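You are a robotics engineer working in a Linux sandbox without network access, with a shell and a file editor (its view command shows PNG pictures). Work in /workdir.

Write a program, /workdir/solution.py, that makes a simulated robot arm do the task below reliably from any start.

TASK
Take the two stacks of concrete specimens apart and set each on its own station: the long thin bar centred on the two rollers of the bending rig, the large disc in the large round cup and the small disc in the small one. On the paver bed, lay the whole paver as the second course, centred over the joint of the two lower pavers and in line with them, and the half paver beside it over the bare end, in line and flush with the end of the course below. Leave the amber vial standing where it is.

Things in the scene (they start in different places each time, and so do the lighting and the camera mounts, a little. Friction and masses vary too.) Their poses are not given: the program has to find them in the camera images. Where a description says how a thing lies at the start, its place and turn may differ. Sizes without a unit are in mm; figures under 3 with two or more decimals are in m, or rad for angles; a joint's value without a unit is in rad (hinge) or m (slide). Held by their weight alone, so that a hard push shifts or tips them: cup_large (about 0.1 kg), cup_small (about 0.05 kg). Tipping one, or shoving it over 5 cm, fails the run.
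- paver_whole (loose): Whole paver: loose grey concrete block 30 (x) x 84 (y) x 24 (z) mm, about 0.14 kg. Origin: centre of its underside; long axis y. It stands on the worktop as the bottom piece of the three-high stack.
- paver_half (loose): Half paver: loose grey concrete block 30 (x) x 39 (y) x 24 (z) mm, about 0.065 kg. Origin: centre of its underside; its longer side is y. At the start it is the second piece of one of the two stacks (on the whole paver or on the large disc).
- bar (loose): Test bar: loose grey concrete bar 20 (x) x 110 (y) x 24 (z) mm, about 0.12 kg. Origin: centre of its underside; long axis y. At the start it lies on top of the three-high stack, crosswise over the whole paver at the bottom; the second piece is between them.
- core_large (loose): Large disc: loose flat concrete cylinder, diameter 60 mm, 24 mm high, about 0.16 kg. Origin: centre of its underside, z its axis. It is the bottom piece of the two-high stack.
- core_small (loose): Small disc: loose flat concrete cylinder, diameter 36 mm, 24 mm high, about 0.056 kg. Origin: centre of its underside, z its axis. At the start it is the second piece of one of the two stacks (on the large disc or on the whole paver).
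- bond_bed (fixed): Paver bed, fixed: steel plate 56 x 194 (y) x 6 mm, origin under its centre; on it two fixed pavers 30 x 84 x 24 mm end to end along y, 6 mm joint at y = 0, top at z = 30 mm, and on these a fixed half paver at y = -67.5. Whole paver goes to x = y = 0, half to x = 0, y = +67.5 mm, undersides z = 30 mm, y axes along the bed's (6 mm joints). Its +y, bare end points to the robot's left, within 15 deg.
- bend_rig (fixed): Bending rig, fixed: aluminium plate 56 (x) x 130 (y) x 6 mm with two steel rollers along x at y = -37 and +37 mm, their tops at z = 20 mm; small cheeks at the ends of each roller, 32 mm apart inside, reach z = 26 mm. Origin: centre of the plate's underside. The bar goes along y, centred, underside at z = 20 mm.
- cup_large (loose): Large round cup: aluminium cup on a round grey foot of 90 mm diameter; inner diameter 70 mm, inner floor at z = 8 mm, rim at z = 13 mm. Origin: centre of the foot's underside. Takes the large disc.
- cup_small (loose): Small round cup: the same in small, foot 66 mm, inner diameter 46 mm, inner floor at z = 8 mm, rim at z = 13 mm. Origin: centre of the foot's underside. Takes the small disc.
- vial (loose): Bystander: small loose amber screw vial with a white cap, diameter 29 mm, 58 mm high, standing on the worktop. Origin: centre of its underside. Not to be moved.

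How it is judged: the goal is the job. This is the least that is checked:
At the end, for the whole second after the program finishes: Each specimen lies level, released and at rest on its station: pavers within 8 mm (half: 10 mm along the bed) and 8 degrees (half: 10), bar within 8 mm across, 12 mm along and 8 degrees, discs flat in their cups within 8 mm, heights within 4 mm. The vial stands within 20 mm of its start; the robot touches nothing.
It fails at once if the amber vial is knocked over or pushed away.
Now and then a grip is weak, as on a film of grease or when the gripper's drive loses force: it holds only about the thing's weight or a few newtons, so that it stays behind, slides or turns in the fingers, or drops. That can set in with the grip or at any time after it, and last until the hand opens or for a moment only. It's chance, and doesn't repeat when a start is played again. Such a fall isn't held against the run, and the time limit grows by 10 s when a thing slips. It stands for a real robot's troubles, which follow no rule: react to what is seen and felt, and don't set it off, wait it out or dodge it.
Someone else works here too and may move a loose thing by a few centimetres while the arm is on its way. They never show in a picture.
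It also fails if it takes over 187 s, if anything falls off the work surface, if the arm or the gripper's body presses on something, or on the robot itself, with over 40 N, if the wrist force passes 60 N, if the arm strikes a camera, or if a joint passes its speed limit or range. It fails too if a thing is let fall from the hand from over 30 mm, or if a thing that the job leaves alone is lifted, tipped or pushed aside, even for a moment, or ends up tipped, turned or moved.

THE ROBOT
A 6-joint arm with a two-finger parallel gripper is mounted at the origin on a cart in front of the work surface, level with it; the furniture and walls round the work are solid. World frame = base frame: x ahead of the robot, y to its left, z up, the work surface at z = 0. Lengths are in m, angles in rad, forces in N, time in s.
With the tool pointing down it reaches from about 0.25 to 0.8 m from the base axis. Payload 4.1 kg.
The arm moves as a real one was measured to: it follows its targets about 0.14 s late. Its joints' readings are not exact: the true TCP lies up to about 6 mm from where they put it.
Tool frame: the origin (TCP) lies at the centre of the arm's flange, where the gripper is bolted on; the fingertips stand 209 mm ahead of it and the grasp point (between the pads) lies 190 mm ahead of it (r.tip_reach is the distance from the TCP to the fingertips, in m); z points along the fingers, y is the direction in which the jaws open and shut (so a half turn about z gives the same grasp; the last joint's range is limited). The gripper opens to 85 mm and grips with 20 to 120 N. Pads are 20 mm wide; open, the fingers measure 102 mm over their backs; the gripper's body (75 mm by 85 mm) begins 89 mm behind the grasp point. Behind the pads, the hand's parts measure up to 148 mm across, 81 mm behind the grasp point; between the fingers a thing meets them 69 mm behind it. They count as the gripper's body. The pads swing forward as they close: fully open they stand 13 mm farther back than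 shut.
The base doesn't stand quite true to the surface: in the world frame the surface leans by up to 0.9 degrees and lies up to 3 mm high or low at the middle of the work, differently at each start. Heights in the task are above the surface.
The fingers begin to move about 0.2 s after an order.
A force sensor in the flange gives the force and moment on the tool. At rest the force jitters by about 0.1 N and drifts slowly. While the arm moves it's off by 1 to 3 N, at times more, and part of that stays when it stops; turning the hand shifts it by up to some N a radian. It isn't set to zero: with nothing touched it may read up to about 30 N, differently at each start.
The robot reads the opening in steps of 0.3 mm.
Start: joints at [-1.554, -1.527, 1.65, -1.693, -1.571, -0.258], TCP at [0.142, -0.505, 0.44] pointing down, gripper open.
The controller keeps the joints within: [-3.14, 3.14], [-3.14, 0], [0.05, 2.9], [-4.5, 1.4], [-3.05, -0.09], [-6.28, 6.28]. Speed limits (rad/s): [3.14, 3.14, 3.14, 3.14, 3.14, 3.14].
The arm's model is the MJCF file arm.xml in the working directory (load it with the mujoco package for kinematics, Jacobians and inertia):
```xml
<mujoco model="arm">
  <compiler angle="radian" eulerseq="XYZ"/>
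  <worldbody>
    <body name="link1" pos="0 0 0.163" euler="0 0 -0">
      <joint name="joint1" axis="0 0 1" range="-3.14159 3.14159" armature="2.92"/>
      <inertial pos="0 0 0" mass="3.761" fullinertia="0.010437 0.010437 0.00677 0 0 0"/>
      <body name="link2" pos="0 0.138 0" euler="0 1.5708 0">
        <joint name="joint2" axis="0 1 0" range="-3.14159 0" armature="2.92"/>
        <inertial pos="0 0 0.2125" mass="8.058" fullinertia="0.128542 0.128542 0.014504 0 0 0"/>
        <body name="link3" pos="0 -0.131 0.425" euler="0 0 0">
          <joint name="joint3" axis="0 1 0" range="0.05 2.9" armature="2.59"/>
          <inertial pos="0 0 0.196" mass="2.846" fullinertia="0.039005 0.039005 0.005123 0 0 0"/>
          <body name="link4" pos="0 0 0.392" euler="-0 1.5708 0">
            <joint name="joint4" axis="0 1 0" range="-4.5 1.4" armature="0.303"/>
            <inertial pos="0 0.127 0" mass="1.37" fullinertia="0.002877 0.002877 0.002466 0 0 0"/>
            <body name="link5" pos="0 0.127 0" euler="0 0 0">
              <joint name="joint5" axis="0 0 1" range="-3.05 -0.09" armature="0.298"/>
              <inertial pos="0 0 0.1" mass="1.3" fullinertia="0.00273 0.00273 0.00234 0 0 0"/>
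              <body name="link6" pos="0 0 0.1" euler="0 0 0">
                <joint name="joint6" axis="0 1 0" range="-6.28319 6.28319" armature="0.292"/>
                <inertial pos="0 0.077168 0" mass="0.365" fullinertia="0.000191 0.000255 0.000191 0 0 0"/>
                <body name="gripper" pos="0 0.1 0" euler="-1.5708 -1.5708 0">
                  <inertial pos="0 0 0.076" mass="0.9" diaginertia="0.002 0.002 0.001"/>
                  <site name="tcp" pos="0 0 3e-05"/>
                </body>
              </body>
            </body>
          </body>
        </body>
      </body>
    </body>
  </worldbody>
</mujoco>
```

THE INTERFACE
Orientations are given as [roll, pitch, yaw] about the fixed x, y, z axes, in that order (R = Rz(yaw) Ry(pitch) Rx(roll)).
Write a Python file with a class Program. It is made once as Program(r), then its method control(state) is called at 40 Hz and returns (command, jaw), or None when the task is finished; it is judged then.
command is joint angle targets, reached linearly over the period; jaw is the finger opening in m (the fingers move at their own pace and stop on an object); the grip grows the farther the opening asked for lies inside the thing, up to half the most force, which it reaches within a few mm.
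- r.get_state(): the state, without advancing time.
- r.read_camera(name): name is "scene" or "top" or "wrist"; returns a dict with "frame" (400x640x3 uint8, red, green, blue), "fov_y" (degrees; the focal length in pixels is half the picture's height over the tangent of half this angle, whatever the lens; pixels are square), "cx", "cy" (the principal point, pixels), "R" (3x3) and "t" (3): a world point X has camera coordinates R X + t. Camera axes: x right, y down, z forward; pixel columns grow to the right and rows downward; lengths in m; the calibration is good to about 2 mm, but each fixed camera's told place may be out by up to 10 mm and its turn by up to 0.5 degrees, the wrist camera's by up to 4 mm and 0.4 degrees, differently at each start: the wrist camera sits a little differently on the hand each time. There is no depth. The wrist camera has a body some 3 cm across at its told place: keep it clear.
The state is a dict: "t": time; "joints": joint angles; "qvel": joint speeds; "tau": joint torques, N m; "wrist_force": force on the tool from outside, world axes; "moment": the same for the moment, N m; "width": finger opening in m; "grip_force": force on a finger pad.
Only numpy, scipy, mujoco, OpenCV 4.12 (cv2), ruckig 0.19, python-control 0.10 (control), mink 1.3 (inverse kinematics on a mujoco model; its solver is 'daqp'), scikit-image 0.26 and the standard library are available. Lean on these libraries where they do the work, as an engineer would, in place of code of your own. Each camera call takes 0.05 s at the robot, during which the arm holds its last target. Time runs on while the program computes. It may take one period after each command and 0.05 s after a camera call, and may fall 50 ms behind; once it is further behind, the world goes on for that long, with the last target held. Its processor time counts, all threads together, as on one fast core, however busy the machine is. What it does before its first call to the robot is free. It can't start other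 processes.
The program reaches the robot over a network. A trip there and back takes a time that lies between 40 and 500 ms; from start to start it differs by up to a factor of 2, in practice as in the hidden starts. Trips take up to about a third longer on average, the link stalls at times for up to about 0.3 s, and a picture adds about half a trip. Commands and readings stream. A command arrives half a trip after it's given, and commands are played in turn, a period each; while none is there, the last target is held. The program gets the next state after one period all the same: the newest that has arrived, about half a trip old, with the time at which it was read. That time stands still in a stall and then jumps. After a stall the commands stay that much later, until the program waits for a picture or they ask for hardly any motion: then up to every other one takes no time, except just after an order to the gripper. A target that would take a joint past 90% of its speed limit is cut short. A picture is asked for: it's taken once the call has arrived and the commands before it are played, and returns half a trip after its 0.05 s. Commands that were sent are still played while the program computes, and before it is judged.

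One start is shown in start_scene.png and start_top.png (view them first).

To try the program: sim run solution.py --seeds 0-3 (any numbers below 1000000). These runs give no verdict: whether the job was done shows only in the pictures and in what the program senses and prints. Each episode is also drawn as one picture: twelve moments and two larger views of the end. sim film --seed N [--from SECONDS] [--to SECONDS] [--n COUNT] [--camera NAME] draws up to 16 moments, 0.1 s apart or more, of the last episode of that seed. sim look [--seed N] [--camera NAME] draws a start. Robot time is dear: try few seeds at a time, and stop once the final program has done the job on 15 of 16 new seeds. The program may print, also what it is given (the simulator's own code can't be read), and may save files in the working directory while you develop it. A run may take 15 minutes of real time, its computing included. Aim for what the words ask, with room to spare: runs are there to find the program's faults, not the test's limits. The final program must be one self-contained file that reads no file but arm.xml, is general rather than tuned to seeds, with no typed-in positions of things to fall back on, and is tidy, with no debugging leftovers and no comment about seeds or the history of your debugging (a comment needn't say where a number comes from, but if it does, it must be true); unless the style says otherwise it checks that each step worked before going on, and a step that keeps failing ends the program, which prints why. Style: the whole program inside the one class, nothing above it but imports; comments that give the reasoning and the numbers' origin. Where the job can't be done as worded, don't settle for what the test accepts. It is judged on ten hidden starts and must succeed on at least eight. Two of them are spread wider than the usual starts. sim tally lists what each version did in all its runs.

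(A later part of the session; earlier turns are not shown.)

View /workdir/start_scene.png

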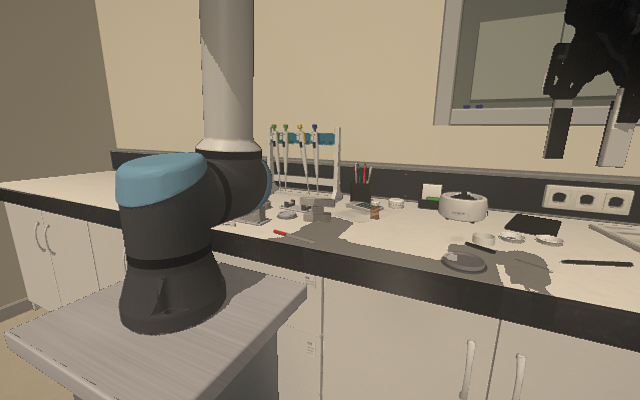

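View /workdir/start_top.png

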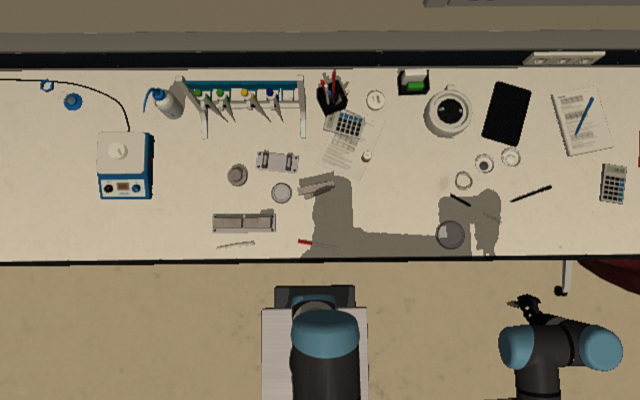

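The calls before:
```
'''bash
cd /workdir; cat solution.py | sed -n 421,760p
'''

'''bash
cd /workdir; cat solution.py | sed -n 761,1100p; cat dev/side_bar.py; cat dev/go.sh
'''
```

```text
        """
        pictures, stops = [], list(enumerate(np.linspace(-0.32, 0.32, 5)))
        self.jaw = self.OPEN
        for i, y in stops if self.hand[1] < 0 else stops[::-1]:
            yield from self.travel([0.46 if (i + mirrored) % 2 else 0.54, y, 0.31, 0, 0, np.pi / 2])
            pictures.append((yield from self.picture()))
        if calibrate:
            self.calibrate(pictures)
        return [self.view_of(picture) for picture in pictures]

    def first_survey(self):
        for attempt in range(2):
            views = yield from self.survey(calibrate=attempt == 0, mirrored=attempt == 1)
            missing = self.find_all(views)
            if not missing:
                return
        raise self.Failed(f"cannot find {', '.join(missing)}")

    def find_all(self, views):
        """Find the stations and the stacks. Returns the names of those that do not show."""
        things = self.things = {}
        # The worktop's lean and height, and the arm's error, add up to some 10 mm either way.
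        heights, all_round = np.array([-0.006, 0, 0.006]), np.radians(np.arange(-90, 90, 5))
        for name, yaws in (("bond_bed", np.radians(np.arange(-24, 25, 3))), ("cup_large", [0]),
                           ("cup_small", [0]), ("bend_rig", all_round), ("core_large", [0])):
            starts = self.search(self.outline(name), views, *self.AREA, heights, yaws, 10)
            things[name] = self.best_fit(name, starts, views)
        # A plane through their undersides; the extra rows hold it near level if they stand in a line.
        rows = [[1, p.p[0] - 0.5, p.p[1]] for p in things.values()] + [[0, 0.2, 0], [0, 0, 0.2]]
        self.floor = np.linalg.lstsq(rows, [p.p[2] for p in things.values()] + [0, 0], rcond=None)[0]

        # The tall stack's bar and paver hide each other's edges, so they are judged as a pair.
        base, stacks = self.floor[0], []
        starts = self.search(self.outline("bar"), views, *self.AREA, heights + base + 2 * self.HEIGHT, all_round, 8)
        for start in self.search(self.outline("paver_whole"), views, *self.AREA, heights + base, all_round, 4):
            starts.append(self.pose(start.p + [0, 0, 2 * self.HEIGHT], R=start.R))
        for start in starts:
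            things.pop("paver_whole", None)
            if self.collides("bar", start, self.others("bar")) or any(
                    np.linalg.norm(start.p - s[1].p) < 0.012 for s in stacks):
                continue
            things["bar"] = start
            for name, level in (("paver_whole", 0), ("bar", 2)):
                guess = self.pose([*start.p[:2], self.floor_at(start.p) + level * self.HEIGHT], R=start.R)
                things[name] = self.find_near(name, views, guess, 0.014, 4)
            stacks.append((things["bar"].score + things["paver_whole"].score, things["bar"], things["paver_whole"]))
        if not stacks:
            return ["bar"]
        _, things["bar"], things["paver_whole"] = max(stacks, key=lambda s: s[0])

        # The second piece on the large disc is in plain view; the other is under the bar.
        def on_top(name):
            return self.pose(things[name].p + [0, 0, self.HEIGHT], R=things[name].R)

        seconds = {name: self.find_near(name, views, on_top("core_large"), 0.014, 4)
                   for name in ("paver_half", "core_small")}
        hidden, shown = sorted(seconds, key=lambda name: seconds[name].score)
        things[shown], things[hidden] = seconds[shown], on_top("paver_whole")
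        self.stack_places = np.array([things[name].p[:2] for name in ("paver_whole", "core_large")])
        things["vial"] = self.find_vial(views)
        return [name for name, pose in things.items() if pose.score < self.SEEN and name not in (hidden, "vial")]

    def find_vial(self, views):
        """The most amber spot (red over green over blue) away from the other things."""
        cell, low = 0.002, np.array(self.AREA[0])
        shape = tuple(((self.AREA[1] - low) / cell).astype(int)[::-1])
        total, seen = np.zeros(shape), np.zeros(shape)
        for view in views:
            colour = np.log(cv2.blur(view.frame, (3, 3)).astype(np.float32) + 10)
            red, green, blue = cv2.split(colour - np.median(colour[:250:4, ::4], axis=(0, 1)))
            amber = np.maximum(np.minimum(red - green, green - blue), 0)
            amber, free = self.rectify(view, (amber, view.free), low, shape, cell, self.floor[0] + 0.02)
            total += amber * free
            seen += free
        taken = np.zeros(shape, np.uint8)
        for name, pose in self.things.items():
            points = (self.edges[name][0] @ pose.R.T + pose.p)[:, :2]
            cv2.fillConvexPoly(taken, cv2.convexHull(np.int32((points - low) / cell)), 1)
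        amber = ndimage.gaussian_filter(total / (seen + 0.5), 3) * ~ndimage.binary_dilation(taken, iterations=8)
        p = low + cell * np.array(np.unravel_index(amber.argmax(), shape))[::-1]
        spot = self.pose([*p, self.floor_at(p)])
        found = self.find_near("vial", views, spot, 0.01)
        return found if found.score > self.SEEN else spot

    def others(self, name):
        """All that may hide or back the named thing in a picture."""
        things = {n: pose for n, pose in self.things.items() if n != name}
        if self.held and self.held[0] != name:
            things[self.held[0]] = self.in_world(self.hand, self.held[1])
        return things

    def collides(self, name, pose, others):
        """Whether a thing at this pose would lie well inside another, as a look-alike match does."""
        self.stage({**others, name: pose})
        body = self.scene.geom_bodyid - 1
        near = [self.body[n] for n, other in others.items() if np.linalg.norm(other.p - pose.p) < 0.17]
        first = np.flatnonzero(body == self.body[name])[0]
        return any(mujoco.mj_geomDistance(self.scene, self.scene_data, first, g, 0.01, None) < -0.008
                   for g in np.flatnonzero(np.isin(body, near)))

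    def best_fit(self, name, starts, views, expected=None):
        """The best of the fits from several starts. One at the expected pose, if any, has a head start."""
        others, fits = self.others(name), []
        for start in starts:
            # It may shift and turn about the vertical; only one that starts out leaning may tilt.
            up, flat = np.abs(start.R[2]), self.lean(start) < 0.01
            turn = np.full(3, 0.1) if up.max() < 0.9999 else 0.1 * up * (not flat or name not in self.ROUND)
            pose = self.fit(name, start, views, others, np.r_[0.005 - 0.002 * up, turn])
            # Not lying flat is rare and can be bent to fit stray edges, so it has to fit clearly better.
            merit = pose.score - (0 if flat else 0.08)
            if expected is not None and pose.score > self.SEEN and np.linalg.norm(pose.p - expected.p) < 0.007:
                merit += 0.15
            fits.append((merit, pose))
        fits.sort(key=lambda fit: -fit[0])
        return next((pose for _, pose in fits if not self.collides(name, pose, others)), self.pose(starts[0].p))

    def find_near(self, name, views, guess, radius=0.06, count=6, expected=False):
        """The best fit at the guess's height, within a radius that covers being moved a few centimetres."""
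        yaw = self.yaw_of(guess)
        yaws = [yaw] if name in self.ROUND else yaw + np.radians(np.arange(-90, 90, 5))
        if name in ("bond_bed", "bend_rig"):  # fixed: only the earlier measurement's error to allow for
            yaws, radius = [yaw], 0.014
        low, high = guess.p[:2] - radius, guess.p[:2] + radius
        starts = self.search(self.outline(name), views, low, high, [guess.p[2]], yaws, count)
        starts += [guess] + ([self.pose(guess.p, yaw)] if self.lean(guess) > 0.01 else [])
        favoured = guess if expected else None
        best = self.best_fit(name, starts, views, favoured)
        return self.best_fit(name, self.around(best), views, favoured) if radius > 0.02 else best

    def around(self, pose):
        """Fresh starts round a fit, which may have locked on to an edge parallel to the right one."""
        shifts = [(0, 0, 0)] + [r * self.turn(a)[0] for r in (0.004, 0.010) for a in np.arange(8) * np.pi / 4]
        return [self.pose(pose.p + pose.R @ shift, R=pose.R) for shift in shifts]

    def track(self, name, views, expected=False):
        """Bring the belief about a thing up to date. The rest of its stack is taken to go with it."""
        before = self.things[name]
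        found = self.find_near(name, views, before, expected=expected)
        if found.score < self.SEEN:
            return found
        below = [n for n in self.SIZE if n in self.things and name in self.SIZE and not expected
                 and n not in self.done and self.level(n) < self.level(name) and self.distance(n, name) < 0.02]
        for n in below:
            self.things[n] = self.pose(self.things[n].p + found.p - before.p, R=self.things[n].R)
        self.things[name] = self.best_fit(name, [found], views) if below else found
        return self.things[name]

    def find_fallen(self, name, views, low, high, highest=0.048):
        """The best fit on any of the levels a specimen may land on, flat or leaning on something."""
        floor = self.floor_at(np.add(low, high) / 2)
        yaws = [0] if name in self.ROUND else np.radians(np.arange(-90, 90, 5))
        groups = [self.search(self.outline(name), views, low, high, floor + np.array(levels), yaws, 8)
                  for levels in ((0, 0.008), (0.018, 0.026), (0.033, 0.048)) if levels[1] <= highest]
        flat = self.best_fit(name, self.around(self.best_fit(name, sum(groups, []), views)), views)
        leans = Rotation.from_rotvec([[0.2, 0, 0], [-0.2, 0, 0], [0, 0.2, 0], [0, -0.2, 0]]).as_matrix()
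        middle = np.array([0, 0, self.HEIGHT])  # turning about the top face keeps it where it was found
        starts = [self.pose(pose.p + middle - pose.R @ lean @ middle, R=pose.R @ lean)
                  for pose in [flat] + [group[0] for group in groups] for lean in leans]
        width, length = self.SIZE[name]
        all_round = np.radians(np.arange(-90, 90, 5))
        # It can also land on edge. For each way: its sizes across, along and up, and its axes.
        if name in self.LONG:
            stances = {(self.HEIGHT, length, width): [[0, 0, -1], [0, 1, 0], [1, 0, 0]]}
        else:
            stances = {(length, self.HEIGHT, width): [[0, 1, 0], [0, 0, 1], [1, 0, 0]],
                       (width, self.HEIGHT, length): [[-1, 0, 0], [0, 0, 1], [0, 1, 0]]}
        on_edge = []
        for (across, along, height), R in stances.items():
            # From above that is an oblong; a disc shows it at its widest, well below its top.
            points, directions = map(np.vstack, zip(*self.box_edges(0, np.array([across, along, 0]) / 2)))
            outline = [(height * (0.7 if name in self.DISCS else 1), points[:, :2], directions[:, :2])]
            origin = [0, 0, height / 2] - np.array(R)[:, 2] * self.HEIGHT / 2
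            for pose in self.search(outline, views, low, high, [floor], all_round, 10):
                on_edge.append(self.pose(pose.p + pose.R @ origin, R=pose.R @ R))
        # The bar looks much the same either way, so what the jaws have found counts for more.
        choice = {True: on_edge, False: [flat] + starts, None: [flat] + starts + on_edge}
        return self.best_fit(name, choice[self.on_side.get(name)], views)

    def on_edge(self, pose):
        return self.lean(pose) > 1.0

    @staticmethod
    def lean(pose):
        return np.arccos(min(pose.R[2, 2], 1.0))

    def measure_grip(self, view):
        """See whether the specimen has slid or turned in the fingers, and allow for it if so."""
        name, grip = self.held
        others = self.others(name)
        as_gripped = self.fit(name, self.in_world(self.hand, grip), [view], others, [0.001] * 3 + [0.01] * 3)
        fits = []
        for drop in (0, 0.005, 0.010):  # its weight can only draw it down, or swing it
            for pitch in (-0.25, 0, 0.25):
                start = self.pose(grip.p - drop * grip.R[:, 2], R=grip.R @ Rotation.from_euler("x", pitch).as_matrix())
                fits.append(self.fit(name, self.in_world(self.hand, start), [view], others,
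                                     [0.0005, 0.001, 0.004, 0.15, 0, 0.01]))
        best = max(fits, key=lambda f: f.score)
        R = self.rotation(self.hand)
        seen = self.pose(R.T @ (best.p - self.hand[:3]), R=R.T @ best.R)
        # From this one viewpoint the measure is good to about 5 mm and 5 degrees.
        shifted = np.linalg.norm(seen.p - grip.p) > 0.006 or self.lean(self.pose(seen.p, R=grip.R.T @ seen.R)) > 0.1
        if shifted and best.score > max(as_gripped.score + 0.15, self.SEEN):
            self.held = name, seen
            self.report(f"{name} has shifted in the fingers")

    def floor_at(self, p):
        return self.floor @ [1, p[0] - 0.5, p[1]]

    # ------------------------------------------------------------------ camera

    def picture(self):
        """A wrist picture once the arm, which runs 0.14 s late, has come to rest."""
        for _ in range(12):
            yield
            self.watch_grip()
        picture = self.r.read_camera("wrist")
        yield
        self.watch_grip()
        f = picture["frame"].shape[0] / 2 / np.tan(np.radians(picture["fov_y"]) / 2)
        return SimpleNamespace(frame=picture["frame"], R=picture["R"], centre=-picture["R"].T @ picture["t"],
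                               K=np.array([[f, 0, picture["cx"]], [0, f, picture["cy"]], [0, 0, 1]]),
                               hand=self.hand.copy(), width=self.state["width"])

    def look(self):
        return self.view_of((yield from self.picture()))

    def view_of(self, picture):
        centre = picture.centre + self.rotation(picture.hand) @ self.mount_error
        return self.make_view(picture.frame, picture.K, picture.R, centre, picture.width)

    def calibrate(self, pictures):
        """Find how far the camera sits from its told place, from where the open fingers appear."""
        first = pictures[0]
        R = self.rotation(first.hand)
        self.mount_R, told = first.R @ R, R.T @ (first.centre - first.hand[:3])
        # The fingers stay put in the picture while the scene moves, so the brightest of all the
        # pictures shows them against clean worktop. Only their front halves have a simple shape.
        view = self.make_view(np.max([p.frame for p in pictures], 0), first.K, self.mount_R, told, None)
        view.free[312:] = 0
        tips, steps = np.array([0, 0, self.swing(self.OPEN)]), (-0.003, 0, 0.003)
        fits = [self.fit("fingers", self.pose(tips + [x, y, 0]), [view], {}, [0.004] * 3 + [0] * 3, (6, 4, 3, 2, 2, 2))
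                for x in steps for y in steps]
        best = max(fits, key=lambda f: f.score)
        if best.score < self.SEEN:
            raise self.Failed("the fingers do not show in the wrist camera")
        self.mount_error = tips - best.p
        self.mount_p = told + self.mount_error

    # ------------------------------------------------------------------ hand poses

    @staticmethod
    def half_turn(angle, low=-np.pi / 2):
        """The angle, give or take half turns, in the range from low upwards."""
        return (angle - low) % np.pi + low

    def rotation(self, hand):
        return Rotation.from_euler("zxy", [hand[5], hand[3], hand[4]]).as_matrix()

    def in_world(self, hand, grip):
        R = self.rotation(hand)
        return self.pose(hand[:3] + R @ grip.p, R=R @ grip.R)

    def hand_vector(self, p, R):
        yaw, tilt_x, tilt_y = Rotation.from_matrix(R).as_euler("zxy")
        return np.r_[p, tilt_x, tilt_y, yaw]

    def hand_for(self, pose):
        """The hand pose that puts the held specimen at this pose."""
        grip = self.held[1]
        R = pose.R @ grip.R.T
        return self.hand_vector(pose.p - R @ grip.p, R)

    def hang(self, hand):
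        """How far the held specimen reaches below the fingertips, with the hand turned this way."""
        pose = self.in_world(hand, self.held[1])
        return hand[2] - (self.edges[self.held[0]][0] @ pose.R[2] + pose.p[2]).min()

    def at_height(self, z):
        return np.r_[self.hand[:2], z, self.hand[3:]]

    def swing(self, width):
        """How far the fingertips stand back at an opening: 13 mm when open, on an arc."""
        return 0.013 * (max(width, 0) / self.OPEN) ** 2.5

    def obstacles(self, names):
        """Points on the edges of these things."""
        return np.vstack([self.edges[n][0][::2] @ self.things[n].R.T + self.things[n].p for n in names])

    def finger_room(self, name, p, R, width, opening):
        """For fingers coming down to a grasp at p, R: their gap to the other things, and the height
        of the tallest that they may touch."""
        points = self.obstacles(n for n in self.things if n != name)
        x, y, z = ((points - p) @ R - [0, 0, self.swing(width)]).T
        # A finger is 9 mm thick and 22 mm wide; 35 mm up, its linkage stands 13 mm farther out.
        outside = np.abs(x) - opening / 2 - np.where(z > 0.035, 0.022, 0.009)
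        gaps = np.where(z > -0.002, np.hypot(np.maximum(outside, 0), np.maximum(np.abs(y) - 0.011, 0)), 1.0)
        return gaps.min(), points[gaps < self.TIGHT, 2].max(initial=-1.0)

    def plan_grasp(self, name, pose):
        """How to hold a specimen at a pose: across its middle, unless that crowds a neighbour.

        Returns the hand's pose, the opening to come down with, the specimen's pose in the hand, the
        hand's height on passing its top (or a close neighbour's), and the room left round the fingers.
        """
        width, length = self.SIZE[name]
        tilt = pose.R @ self.turn(-self.yaw_of(pose))
        if name in self.DISCS:
            # A disc can be held any way round. The hand leans 15 deg towards its camera, so that with
            # the camera towards the robot it stays clear of the back of the bench; the camera, 0.13 m
            # out, must also keep away from the robot's base.
            lean, holds = np.radians(15), []
            for yaw in np.radians(np.arange(-120, 46, 15)):
                back = pose.p[0] + max(0.074 * abs(np.cos(yaw)), 0.15 * np.sin(yaw)) - self.BACK - 0.074
                base = 0.27 - np.linalg.norm(pose.p[:2] - 0.13 * self.turn(yaw)[:2, 1])
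                holds.append((yaw, 0, 0.001 * abs(yaw) + max(back, base, 0)))
        else:
            lean, yaw = 0, self.half_turn(self.yaw_of(pose), -0.7 * np.pi)
            holds = [(yaw, 0, 0)] + [(yaw, side * along, 0.003 + 0.1 * along) for side in (-1, 1)
                                     for along in np.linspace(0, length / 2 - 0.010, 4)[1:]]
        leaning, corner = Rotation.from_euler("x", lean).as_matrix(), 0.010 * np.sin(lean)
        plans = []
        for (yaw, along, cost), spare, higher in product(holds, (0.026, 0.012), (0, 0.006)):
            level, opening = tilt @ self.turn(yaw), min(width + spare, self.OPEN)
            R, tips = level @ leaning, np.array([0, along, self.TIP_GAP + higher + corner / 2])
            grip = self.pose([0, 0, self.swing(width)] - leaning.T @ tips, R=leaning.T)
            p = pose.p - R @ grip.p
            room, highest = self.finger_room(name, p, level, width, opening)
            # The first 6 mm of room matter most; an off-centre, higher or narrower grasp must earn its cost.
            merit = 3 * min(room, 0.006) + 0.2 * min(room, 0.025) - cost - higher - 0.35 * (0.026 - spare)
            plans.append(SimpleNamespace(merit=merit, hand=self.hand_vector(p, R), width=width, opening=opening,
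                                         grip=grip, room=room, top=max(pose.p[2] + self.HEIGHT, highest) + corner))
        return max(plans, key=lambda plan: plan.merit)

    def goal_pose(self, name):
        """Where the specimen belongs, turned the way that suits the hand."""
        station, place = self.GOAL[name]
        base = self.things[station]
        pose = self.pose(base.p + base.R @ place, R=base.R)
        return self.pose(pose.p, self.plan_grasp(name, pose).hand[5])
```

```text
    def hover(self, name, pose):
        """Above everything, and lined up to grip the specimen."""
        hand = self.plan_grasp(name, pose).hand
        return np.r_[hand[:2], max(self.floor_at(hand) + self.SAFE, pose.p[2] + self.HEIGHT + 0.015), hand[3:]]

    # ------------------------------------------------------------------ motion

    def measured_hand(self):
        self.arm.update(np.array(self.state["joints"]))
        tcp = self.arm.get_transform_frame_to_world("tcp", "site")
        R = tcp.rotation().as_matrix()
        return self.hand_vector(tcp.translation() + R[:, 2] * self.r.tip_reach, R @ self.TOOL.T)

    def command(self, hand):
        R = self.rotation(hand) @ self.TOOL
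        self.tcp_task.set_target(mink.SE3.from_rotation_and_translation(
            mink.SO3.from_matrix(R), hand[:3] - R[:, 2] * self.r.tip_reach))
        self.arm.update(self.joints)
        for _ in range(2):
            step = mink.solve_ik(self.arm, [self.tcp_task], 1.0, "daqp", 1e-6, limits=self.limits)
            self.arm.integrate_inplace(step, 1.0)
        if np.linalg.norm(self.tcp_task.compute_error(self.arm)) > 0.005:
            raise self.Failed(f"{np.round(hand[:3], 2)} is out of reach")
        self.hand, self.joints = hand, self.arm.q

    def gripped_width(self):
        """Width of what is between the fingers; the pads were measured to give 4 mm under 60 N."""
        return self.state["width"] + self.state["grip_force"] * 0.004 / 60

    def watch_grip(self):
        """When the specimen leaves the fingers, they close up and press on nothing."""
        if self.held and self.state["grip_force"] < 0.5 and self.state["width"] < self.jaw + 0.001:
            (name, grip), self.held = self.held, None
            self.things[name] = self.in_world(self.measured_hand(), grip)
            raise self.Retry("it slipped out of the fingers")

    def follow(self, path, speed):
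        """Run along a list of hand poses from rest to rest. A radian of turn counts as 0.25 m of travel."""
        path = np.array(path, float)
        steps = np.linalg.norm(np.diff(path, axis=0) * [1, 1, 1, 0.25, 0.25, 0.25], axis=1)
        along = np.r_[0, np.cumsum(steps)]
        if along[-1] < 1e-5:
            return
        plan, profile = ruckig.InputParameter(1), ruckig.Trajectory(1)
        plan.target_position, plan.max_velocity = [along[-1]], [speed]
        plan.max_acceleration, plan.max_jerk = [0.7 if self.held else 1.2], [8.0]
        ruckig.Ruckig(1).calculate(plan, profile)
        for t in np.arange(self.PERIOD, profile.duration + self.PERIOD, self.PERIOD):
            s = profile.at_time(min(t, profile.duration))[0][0]
            self.command(np.array([np.interp(s, along, column) for column in path.T]))
            yield
            self.watch_grip()

    def move(self, goal, speed):
        yield from self.follow([self.hand, goal], speed)

    def travel(self, goal):
        """Move the empty hand, which is always above everything by now."""
        goal = np.array(goal, float)
        radius = np.hypot(*goal[:2])
        goal[:2] *= np.clip(radius, 0.3, 0.79) / radius  # a viewpoint need not be exact: stay in reach
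        yield from self.follow(self.route(goal), 0.45)

    def route(self, goal, bend=0.0):
        """Hand poses from here to the goal, bowed sideways by bend, keeping off the back of the bench."""
        u = np.linspace(0, 1, 60)[:, None]
        path, chord = self.hand + u * (goal - self.hand), goal[:2] - self.hand[:2]
        path[:, :2] += bend * np.sin(np.pi * u) * [-chord[1], chord[0]] / max(np.linalg.norm(chord), 0.3)
        limit = np.max([end[0] - np.abs(path[:, 1] - end[1]) for end in (self.hand, goal)], axis=0)
        path[:, 0] = np.minimum(path[:, 0], np.maximum(limit, self.BACK))
        return path

    def rise(self):
        yield from self.move(self.at_height(max(self.hand[2], self.floor_at(self.hand) + self.SAFE)), 0.15)

    def carry(self, goal):
        """Take the held specimen to a hand pose, as low as is safe and over as little as possible.

        A grip can fail at any time, and a short fall onto bare worktop leaves the specimen upright.
        """
        width, length = self.SIZE[self.held[0]]
        half = np.array([width / 2 + 0.015, length / 2 + abs(self.held[1].p[1])])  # specimen and fingers
        # Keep 12 mm from what is fixed or delivered, and 40 mm from what someone may have moved.
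        firm = self.obstacles(self.done | {"bond_bed", "bend_rig"})
        points = np.vstack([firm, self.obstacles(self.things.keys() - self.done - {"bond_bed", "bend_rig"})])
        margin = np.where(np.arange(len(points)) < len(firm), 0.012, 0.04)
        hang, options = self.hang(self.hand), []
        for bend in (0, -0.05, 0.05, -0.1, 0.1, -0.15, 0.15):
            path = self.route(goal, bend)
            if path[:, 0].min() < min(0.42, self.hand[0], goal[0]) - 0.001:
                continue  # a dropped specimen could roll off the front of the bench
            local = np.array([np.abs((points - hand[:3]) @ self.turn(hand[5]))[:, :2] for hand in path])
            gaps = np.linalg.norm(np.maximum(local - half, 0), axis=2)
            # Pass 14 mm over those things, and 28 mm over the worktop with its pens and dishes;
            # climb and sink no steeper than 45 degrees.
            floor = np.array([self.floor_at(hand) for hand in path])
            need = np.maximum(np.where(gaps < margin, points[:, 2], -1).max(1) + 0.014, floor + 0.028) + hang
            need[0], need[-1] = max(need[0], self.hand[2]), max(need[-1], goal[2])
            along = np.r_[0, np.cumsum(np.linalg.norm(np.diff(path[:, :2], axis=0), axis=1))]
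            path[:, 2] = (need - np.abs(along[:, None] - along)).max(1)
            path[1:-1, 2] = ndimage.gaussian_filter1d(path[:, 2], 1.0, mode="nearest")[1:-1]
            # Each stretch costs by its height, more over a thing, and most near the vial.
            to_vial = np.linalg.norm(path[:, :2] - self.things["vial"].p[:2], axis=1) - length / 2
            risk = (path[:, 2] - floor) / 0.035 + 2 * (gaps.min(1) < 0.01) + 10 * np.clip(1 - to_vial / 0.07, 0, 1)
            options.append((np.trapezoid(risk, along), path))
        path = min(options, key=lambda option: option[0])[1]
        yield from self.move(path[0], 0.15)
        yield from self.follow(path, 0.2)

    def feel_down(self, z, rest, force):
        """Sink to height z, or until the upward force is this much over rest. Returns whether it was.

        The arm was measured to push with up to 40 N for each millimetre, and its readings come late.
        So the target never leads the last reading by more than 1 mm, however slow the network is.
        """
        for _ in range(1600):
            yield
            self.watch_grip()
            height = self.measured_hand()[2]
            # While the readings still show the quick move before, the force is less exact.
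            if self.state["wrist_force"][2] - rest > force * (1 if height < self.hand[2] + 0.002 else 3):
                yield from self.move(self.at_height(height), 0.05)
                return True
            if height < z + 0.0008:
                return False
            self.command(self.at_height(max(min(self.hand[2], height - 0.001), self.hand[2] - 0.0003, z)))
        raise self.Failed("the arm does not follow")

    def set_jaw(self, opening):
        """Order an opening and wait until the fingers are there, or grip firmly, or get no farther."""
        self.jaw = opening
        changed, width = self.state["t"], self.state["width"]
        for _ in range(160):
            yield
            if abs(self.state["width"] - width) > 0.0005:
                changed, width = self.state["t"], self.state["width"]
            arrived = abs(width - opening) < 0.001 or (width > opening and self.state["grip_force"] > 20)
            # Otherwise only a pause longer than the network's delay and a stall together means a stop.
            if self.state["t"] - changed > (0.1 if arrived else 1.2):
                break

    # ------------------------------------------------------------------ models

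    def describe_things(self):
        """Each thing as a list of solids: (kind, centre, half sizes, brightness).

        Sizes are the task's; screw heads, cheeks, roller and cup walls, and the brightness
        (the worktop's is 1), were read off wrist pictures. Solids are given in mm.
        """
        def box(x, y, z0, z1, sx, sy, shade):
            return "box", (x, y, (z0 + z1) / 2), (sx / 2, sy / 2, (z1 - z0) / 2), shade

        def disc(x, y, z0, z1, radius, shade):
            return "cylinder", (x, y, (z0 + z1) / 2), (radius, (z1 - z0) / 2), shade

        def cup(inner):
            return [disc(0, 0, 0, 3.5, inner + 10, 0.5), disc(0, 0, 3.5, 8, inner + 4, 1.05),
                    ("ring", (0, 0, 8.25), (inner, inner + 4.5, 4.75), 1.05)]

        concrete, corners = 0.65, [(i, j) for i in (-1, 1) for j in (-1, 1)]
        solids = {}
        for name, (width, length) in self.SIZE.items():
            solids[name] = [disc(0, 0, 0, 24, width * 500, concrete) if name in self.DISCS
                            else box(0, 0, 0, 24, width * 1000, length * 1000, concrete)]
        solids["bond_bed"] = (
            [box(0, 0, 0, 6, 56, 194, 0.8), box(0, -67.5, 30, 54, 30, 39, concrete)]
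            + [box(0, y, 6, 30, 30, 84, concrete) for y in (-45, 45)]
            + [disc(21 * i, 88.5 * j, 6, 8, 4, 0.3) for i, j in corners])
        solids["bend_rig"] = (
            [box(0, 0, 0, 6, 56, 130, 1.05)]
            + [box(0, y, 6, 12, 32, 14, 0.3) for y in (-37, 37)]
            + [box(0, y, 12, 18, 32, 9, 0.65) for y in (-37, 37)]
            + [box(19.5 * i, 37 * j, 6, 26, 7, 14, 0.3) for i, j in corners]
            + [disc(20.5 * i, 57.5 * j, 6, 8, 4, 0.3) for i, j in corners])
        solids["cup_large"], solids["cup_small"] = cup(35), cup(23)
        solids["vial"] = [disc(0, 0, 0, 45, 14, 0.6), disc(0, 0, 45, 58, 14, 1.1)]
        # The open fingers in the hand's axes, origin between the tips: black pads on dark grey backs.
        solids["fingers"] = (
            [box(43.5 * j, 0, 0, 45, 1.5, 20, 0.05) for j in (-1, 1)]
            + [box(47 * j, 0, 0, 45, 5.5, 20, 0.5) for j in (-1, 1)])
        return solids

    def build_models(self):
        """Sample every thing's edges, and put its solids in a MuJoCo scene to cast rays at."""
        spec, shades = mujoco.MjSpec(), []
        self.edges, self.body = {}, {}
        for name, solids in self.describe_things().items():
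            body = spec.worldbody.add_body(mocap=True)
            self.body[name] = len(self.body)
            samples = []
            for kind, centre, half, shade in solids:
                centre, half = np.array(centre) / 1000, np.array(half) / 1000
                if kind == "box":
                    body.add_geom(type=mujoco.mjtGeom.mjGEOM_BOX, pos=centre, size=half)
                    shades.append(shade)
                    samples += self.box_edges(centre, half)
                    continue
                for radius in half[:-1]:
                    samples += [self.circle(centre + [0, 0, z], radius) for z in (-half[-1], half[-1])]
                if name in self.DISCS:  # lines along the side: rays pick the ones on the silhouette
                    for z in np.arange(-4, 5) * 0.0025:
                        ring, _ = self.circle(centre + [0, 0, z], half[0], 24)
                        samples.append((ring, np.tile([0, 0, 1.0], (24, 1))))
                if kind == "cylinder":
                    body.add_geom(type=mujoco.mjtGeom.mjGEOM_CYLINDER, pos=centre, size=[*half, 0])
                    shades.append(shade)
                    continue
                for a in np.arange(32) * np.pi / 16:  # MuJoCo has no ring: 32 staves stand in
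                    body.add_geom(type=mujoco.mjtGeom.mjGEOM_BOX, quat=[np.cos(a / 2), 0, 0, np.sin(a / 2)],
                                  pos=centre + self.turn(a)[:, 0] * half[:2].mean(),
                                  size=[(half[1] - half[0]) / 2, half[1] * np.pi / 32, half[2]])
                    shades.append(shade)
            self.edges[name] = [np.vstack(part) for part in zip(*samples)]
        self.scene = spec.compile()
        self.scene_data = mujoco.MjData(self.scene)
        self.shade = np.array(shades + [1.0])  # a ray that hits nothing (index -1) sees the worktop

    @staticmethod
    def box_edges(centre, half):
        """Points every 2.5 mm along a box's twelve edges, with their directions."""
        edges = []
        for axis in range(3):
            count = int(2 * half[axis] / 0.0025)
            for i, j in [(i, j) for i in (-1, 1) for j in (-1, 1)]:
                points = np.tile(np.roll([0.0, i, j], axis), (count, 1))
                points[:, axis] = (2 * np.arange(count) + 1 - count) / max(count, 1)
                edges.append((centre + points * half, np.tile(np.eye(3)[axis], (count, 1))))
        return edges

    @staticmethod
    def circle(centre, radius, count=None):
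        """Points round a level circle, every 2.5 mm unless counted, with their directions."""
        a = np.linspace(0, 2 * np.pi, count or int(2 * np.pi * radius / 0.0025), endpoint=False)
        return centre + radius * np.c_[np.cos(a), np.sin(a), 0 * a], np.c_[-np.sin(a), np.cos(a), 0 * a]

    @staticmethod
    def turn(yaw):
        c, s = np.cos(yaw), np.sin(yaw)
        return np.array([[c, -s, 0], [s, c, 0], [0, 0, 1]])

    def pose(self, p, yaw=0.0, R=None):
        return SimpleNamespace(p=np.array(p, float), R=self.turn(yaw) if R is None else R, score=0.0)

    @staticmethod
    def yaw_of(pose):
        """Turn about the vertical, taken from the thing's long (y) axis."""
        return np.arctan2(-pose.R[0, 1], pose.R[1, 1])

    # ------------------------------------------------------------------ vision

    def make_view(self, frame, K, R, centre, width):
        """A picture ready for fitting. R turns world into camera axes; width is the jaws' opening.

        Edges are judged against the brightness round them, so that one is as strong in the arm's
        shadow as in the light; an offset of 10 grey levels keeps black from being noisy.
        """
        grey = cv2.GaussianBlur(frame.astype(np.float32).mean(2), (0, 0), 0.8) + 10
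        log = np.log(grey)
        gradient = cv2.merge([cv2.Sobel(grey, -1, 1, 0, scale=0.125), cv2.Sobel(grey, -1, 0, 1, scale=0.125), grey])
        free = np.ones(log.shape, np.uint8)
        free[:3] = free[360:] = free[:, :3] = free[:, -3:] = 0
        if width is not None:
            # Blank the hand: each finger, and the linkage that widens to 148 mm behind it.
            tip, gap = self.swing(width), width / 2 - 0.001
            for side in (-1, 1):
                for part in ([(gap, -0.001), (gap + 0.010, -0.001), (gap + 0.016, 0.06), (gap, 0.06)],
                             [(gap, 0.036), (gap + 0.020, 0.036), (0.078, 0.085), (gap, 0.085)]):
                    hull = np.array([(side * x, y, tip + z) for x, z in part for y in (-0.013, 0.013)])
                    uv = (hull - self.mount_p) @ (K @ self.mount_R).T
                    cv2.fillConvexPoly(free, cv2.convexHull(np.int32(uv[:, :2] / uv[:, 2:])), 0)
        return SimpleNamespace(frame=frame, log=log, gradient=gradient, free=free, K=K, R=R, centre=centre)

    @staticmethod
    def project(view, points):
        uvw = (points - view.centre) @ (view.K @ view.R).T
        return uvw[:, :2] / uvw[:, 2:]

    def stage(self, things):
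        """Put the given things in the ray scene, and all others far below the worktop."""
        data = self.scene_data
        data.mocap_pos[:] = [0, 0, -9]
        for name, pose in things.items():
            data.mocap_pos[self.body[name]] = pose.p
            mujoco.mju_mat2Quat(data.mocap_quat[self.body[name]], pose.R.ravel())
        mujoco.mj_kinematics(self.scene, data)
        mujoco.mj_comPos(self.scene, data)

    def expected_edges(self, name, pose, view):
        """The thing's edge samples that should show in a view, and how.

        A ray is cast on each side of every sample. That tells whether it is hidden, and which side
        is the brighter: upright faces get about half the light of level ones. Returns the points
        (thing's frame), picture normals pointing to the bright side, and weights.
        """
        local, along = self.edges[name]
        points = local @ pose.R.T + pose.p
        uv = self.project(view, points)
        u, v = np.clip(np.rint(uv), 0, [639, 399]).astype(int).T
        keep = view.free[v, u] > 0
        local, along, points, uv = local[keep], along[keep], points[keep], uv[keep]
        count = len(local)
        if count == 0:
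            return local, uv, np.zeros(0)
        step = self.project(view, points + 0.001 * along @ pose.R.T) - uv
        length = np.linalg.norm(step, axis=1) + 1e-9
        normal = np.c_[-step[:, 1], step[:, 0]] / length[:, None]
        pixels = np.vstack([uv + 0.8 * normal, uv - 0.8 * normal])
        rays = np.c_[pixels, np.ones(2 * count)] @ np.linalg.inv(view.K @ view.R).T
        rays /= np.linalg.norm(rays, axis=1)[:, None]
        geom, depth, face = np.zeros(2 * count, np.int32), np.zeros(2 * count), np.zeros(6 * count)
        mujoco.mj_multiRay(self.scene, self.scene_data, view.centre, rays.ravel(), None, True, -1,
                           geom, depth, face, 2 * count, 2.0)
        light = np.where(geom < 0, 1, 0.5 + 0.5 * np.abs(face[2::3]))
        contrast = np.subtract(*np.log(self.shade[geom] * light).reshape(2, -1))
        distance = np.linalg.norm(points - view.centre, axis=1)
        shows = np.where(geom < 0, 9, depth).reshape(2, -1).max(0) > distance - 0.002
        # Samples crowd together on an edge seen end-on; they count by their spacing in the picture.
        spacing = length * distance / (0.001 * view.K[0, 0])
        weight = np.minimum(np.abs(contrast) / 0.4, 1) * np.minimum(spacing, 1) * shows
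        keep = weight > 0.2
        return local[keep], (normal * np.sign(contrast)[:, None])[keep], weight[keep]

    @staticmethod
    def edge_response(view, uv, normal):
        """Brightness slope along the normals at uv (N x M x 2), and its agreement with them (-1..1)."""
        sample = cv2.remap(view.gradient, uv.astype(np.float32), None, cv2.INTER_CUBIC,
                           borderMode=cv2.BORDER_REPLICATE)
        slope = np.einsum("nmk,nk->nm", sample[..., :2], normal)
        # 2 % a pixel is several times the picture noise, and well below a real edge.
        cosine = slope / np.linalg.norm(sample * [1, 1, 0.02], axis=2)
        return slope, cosine * np.abs(cosine)

    def fit(self, name, start, views, others, slack, reach=(4, 3, 2, 2)):
        """Pull a thing's model onto the edges in the views (robust Gauss-Newton).

        slack: how far the pose may be from the start, as standard deviations of shift and turn in the
        thing's own axes. reach: pixels searched for an edge, round by round. The result's score is
        the share of the expected edges that are there.
        """
        pose, moved = self.pose(start.p, R=start.R), np.zeros(6)

Base2=Program
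class Program(Base2):
    """Test only: rolls a long piece on to its side."""
    V='bar';hit=0
    def plan_grasp(s,name,pose):
        s.TIP_GAP=.013 if name==s.V and not s.hit else .008
        return super().plan_grasp(name,pose)
    def pick_on_edge(s,name):
        if not s.held:yield from super().pick_on_edge(name)
    def place(s,name):
        if name==s.V and not s.hit:
            s.hit=1
            lean=np.radians(60);aim,side=s.tipping_place(name,lean)
            yield from s.carry(np.r_[aim[:2],aim[2]+.02,0,0,aim[5]]);yield from s.touch_down(aim)
            start,up=s.hand,np.r_[0,-side*np.cos(lean),np.sin(lean),0,0,0]
            for gap in np.linspace(0,.012,24):
                s.jaw=s.held_width+gap;s.command(start+up*gap/2);yield
            yield from s.move(s.hand+[0,side*.025,.002,0,0,0],.04)
            raise s.Retry('TEST on side')
        yield from super().place(name)
cd /workdir; cat solution.py dev/hooks.py $2 > dev/dbg.py; sim run dev/dbg.py --seeds $1 > dev/last.log; grep -v printed: dev/last.log
python - <<'P'
import re,os,pickle
for blk in re.split(r'(?m)^(?=seed \d+:)',open('dev/last.log').read()):
    m=re.match(r'seed (\d+):.*?(data/r_\d+.pkl)',blk,re.S)
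    if m:
        f=f'data/run{m[1]}.pkl';os.rename(m[2],f);open(f'data/run{m[1]}.txt','w').write('\n'.join(pickle.load(open(f,'rb'))['notes'])+'\n')
P
```

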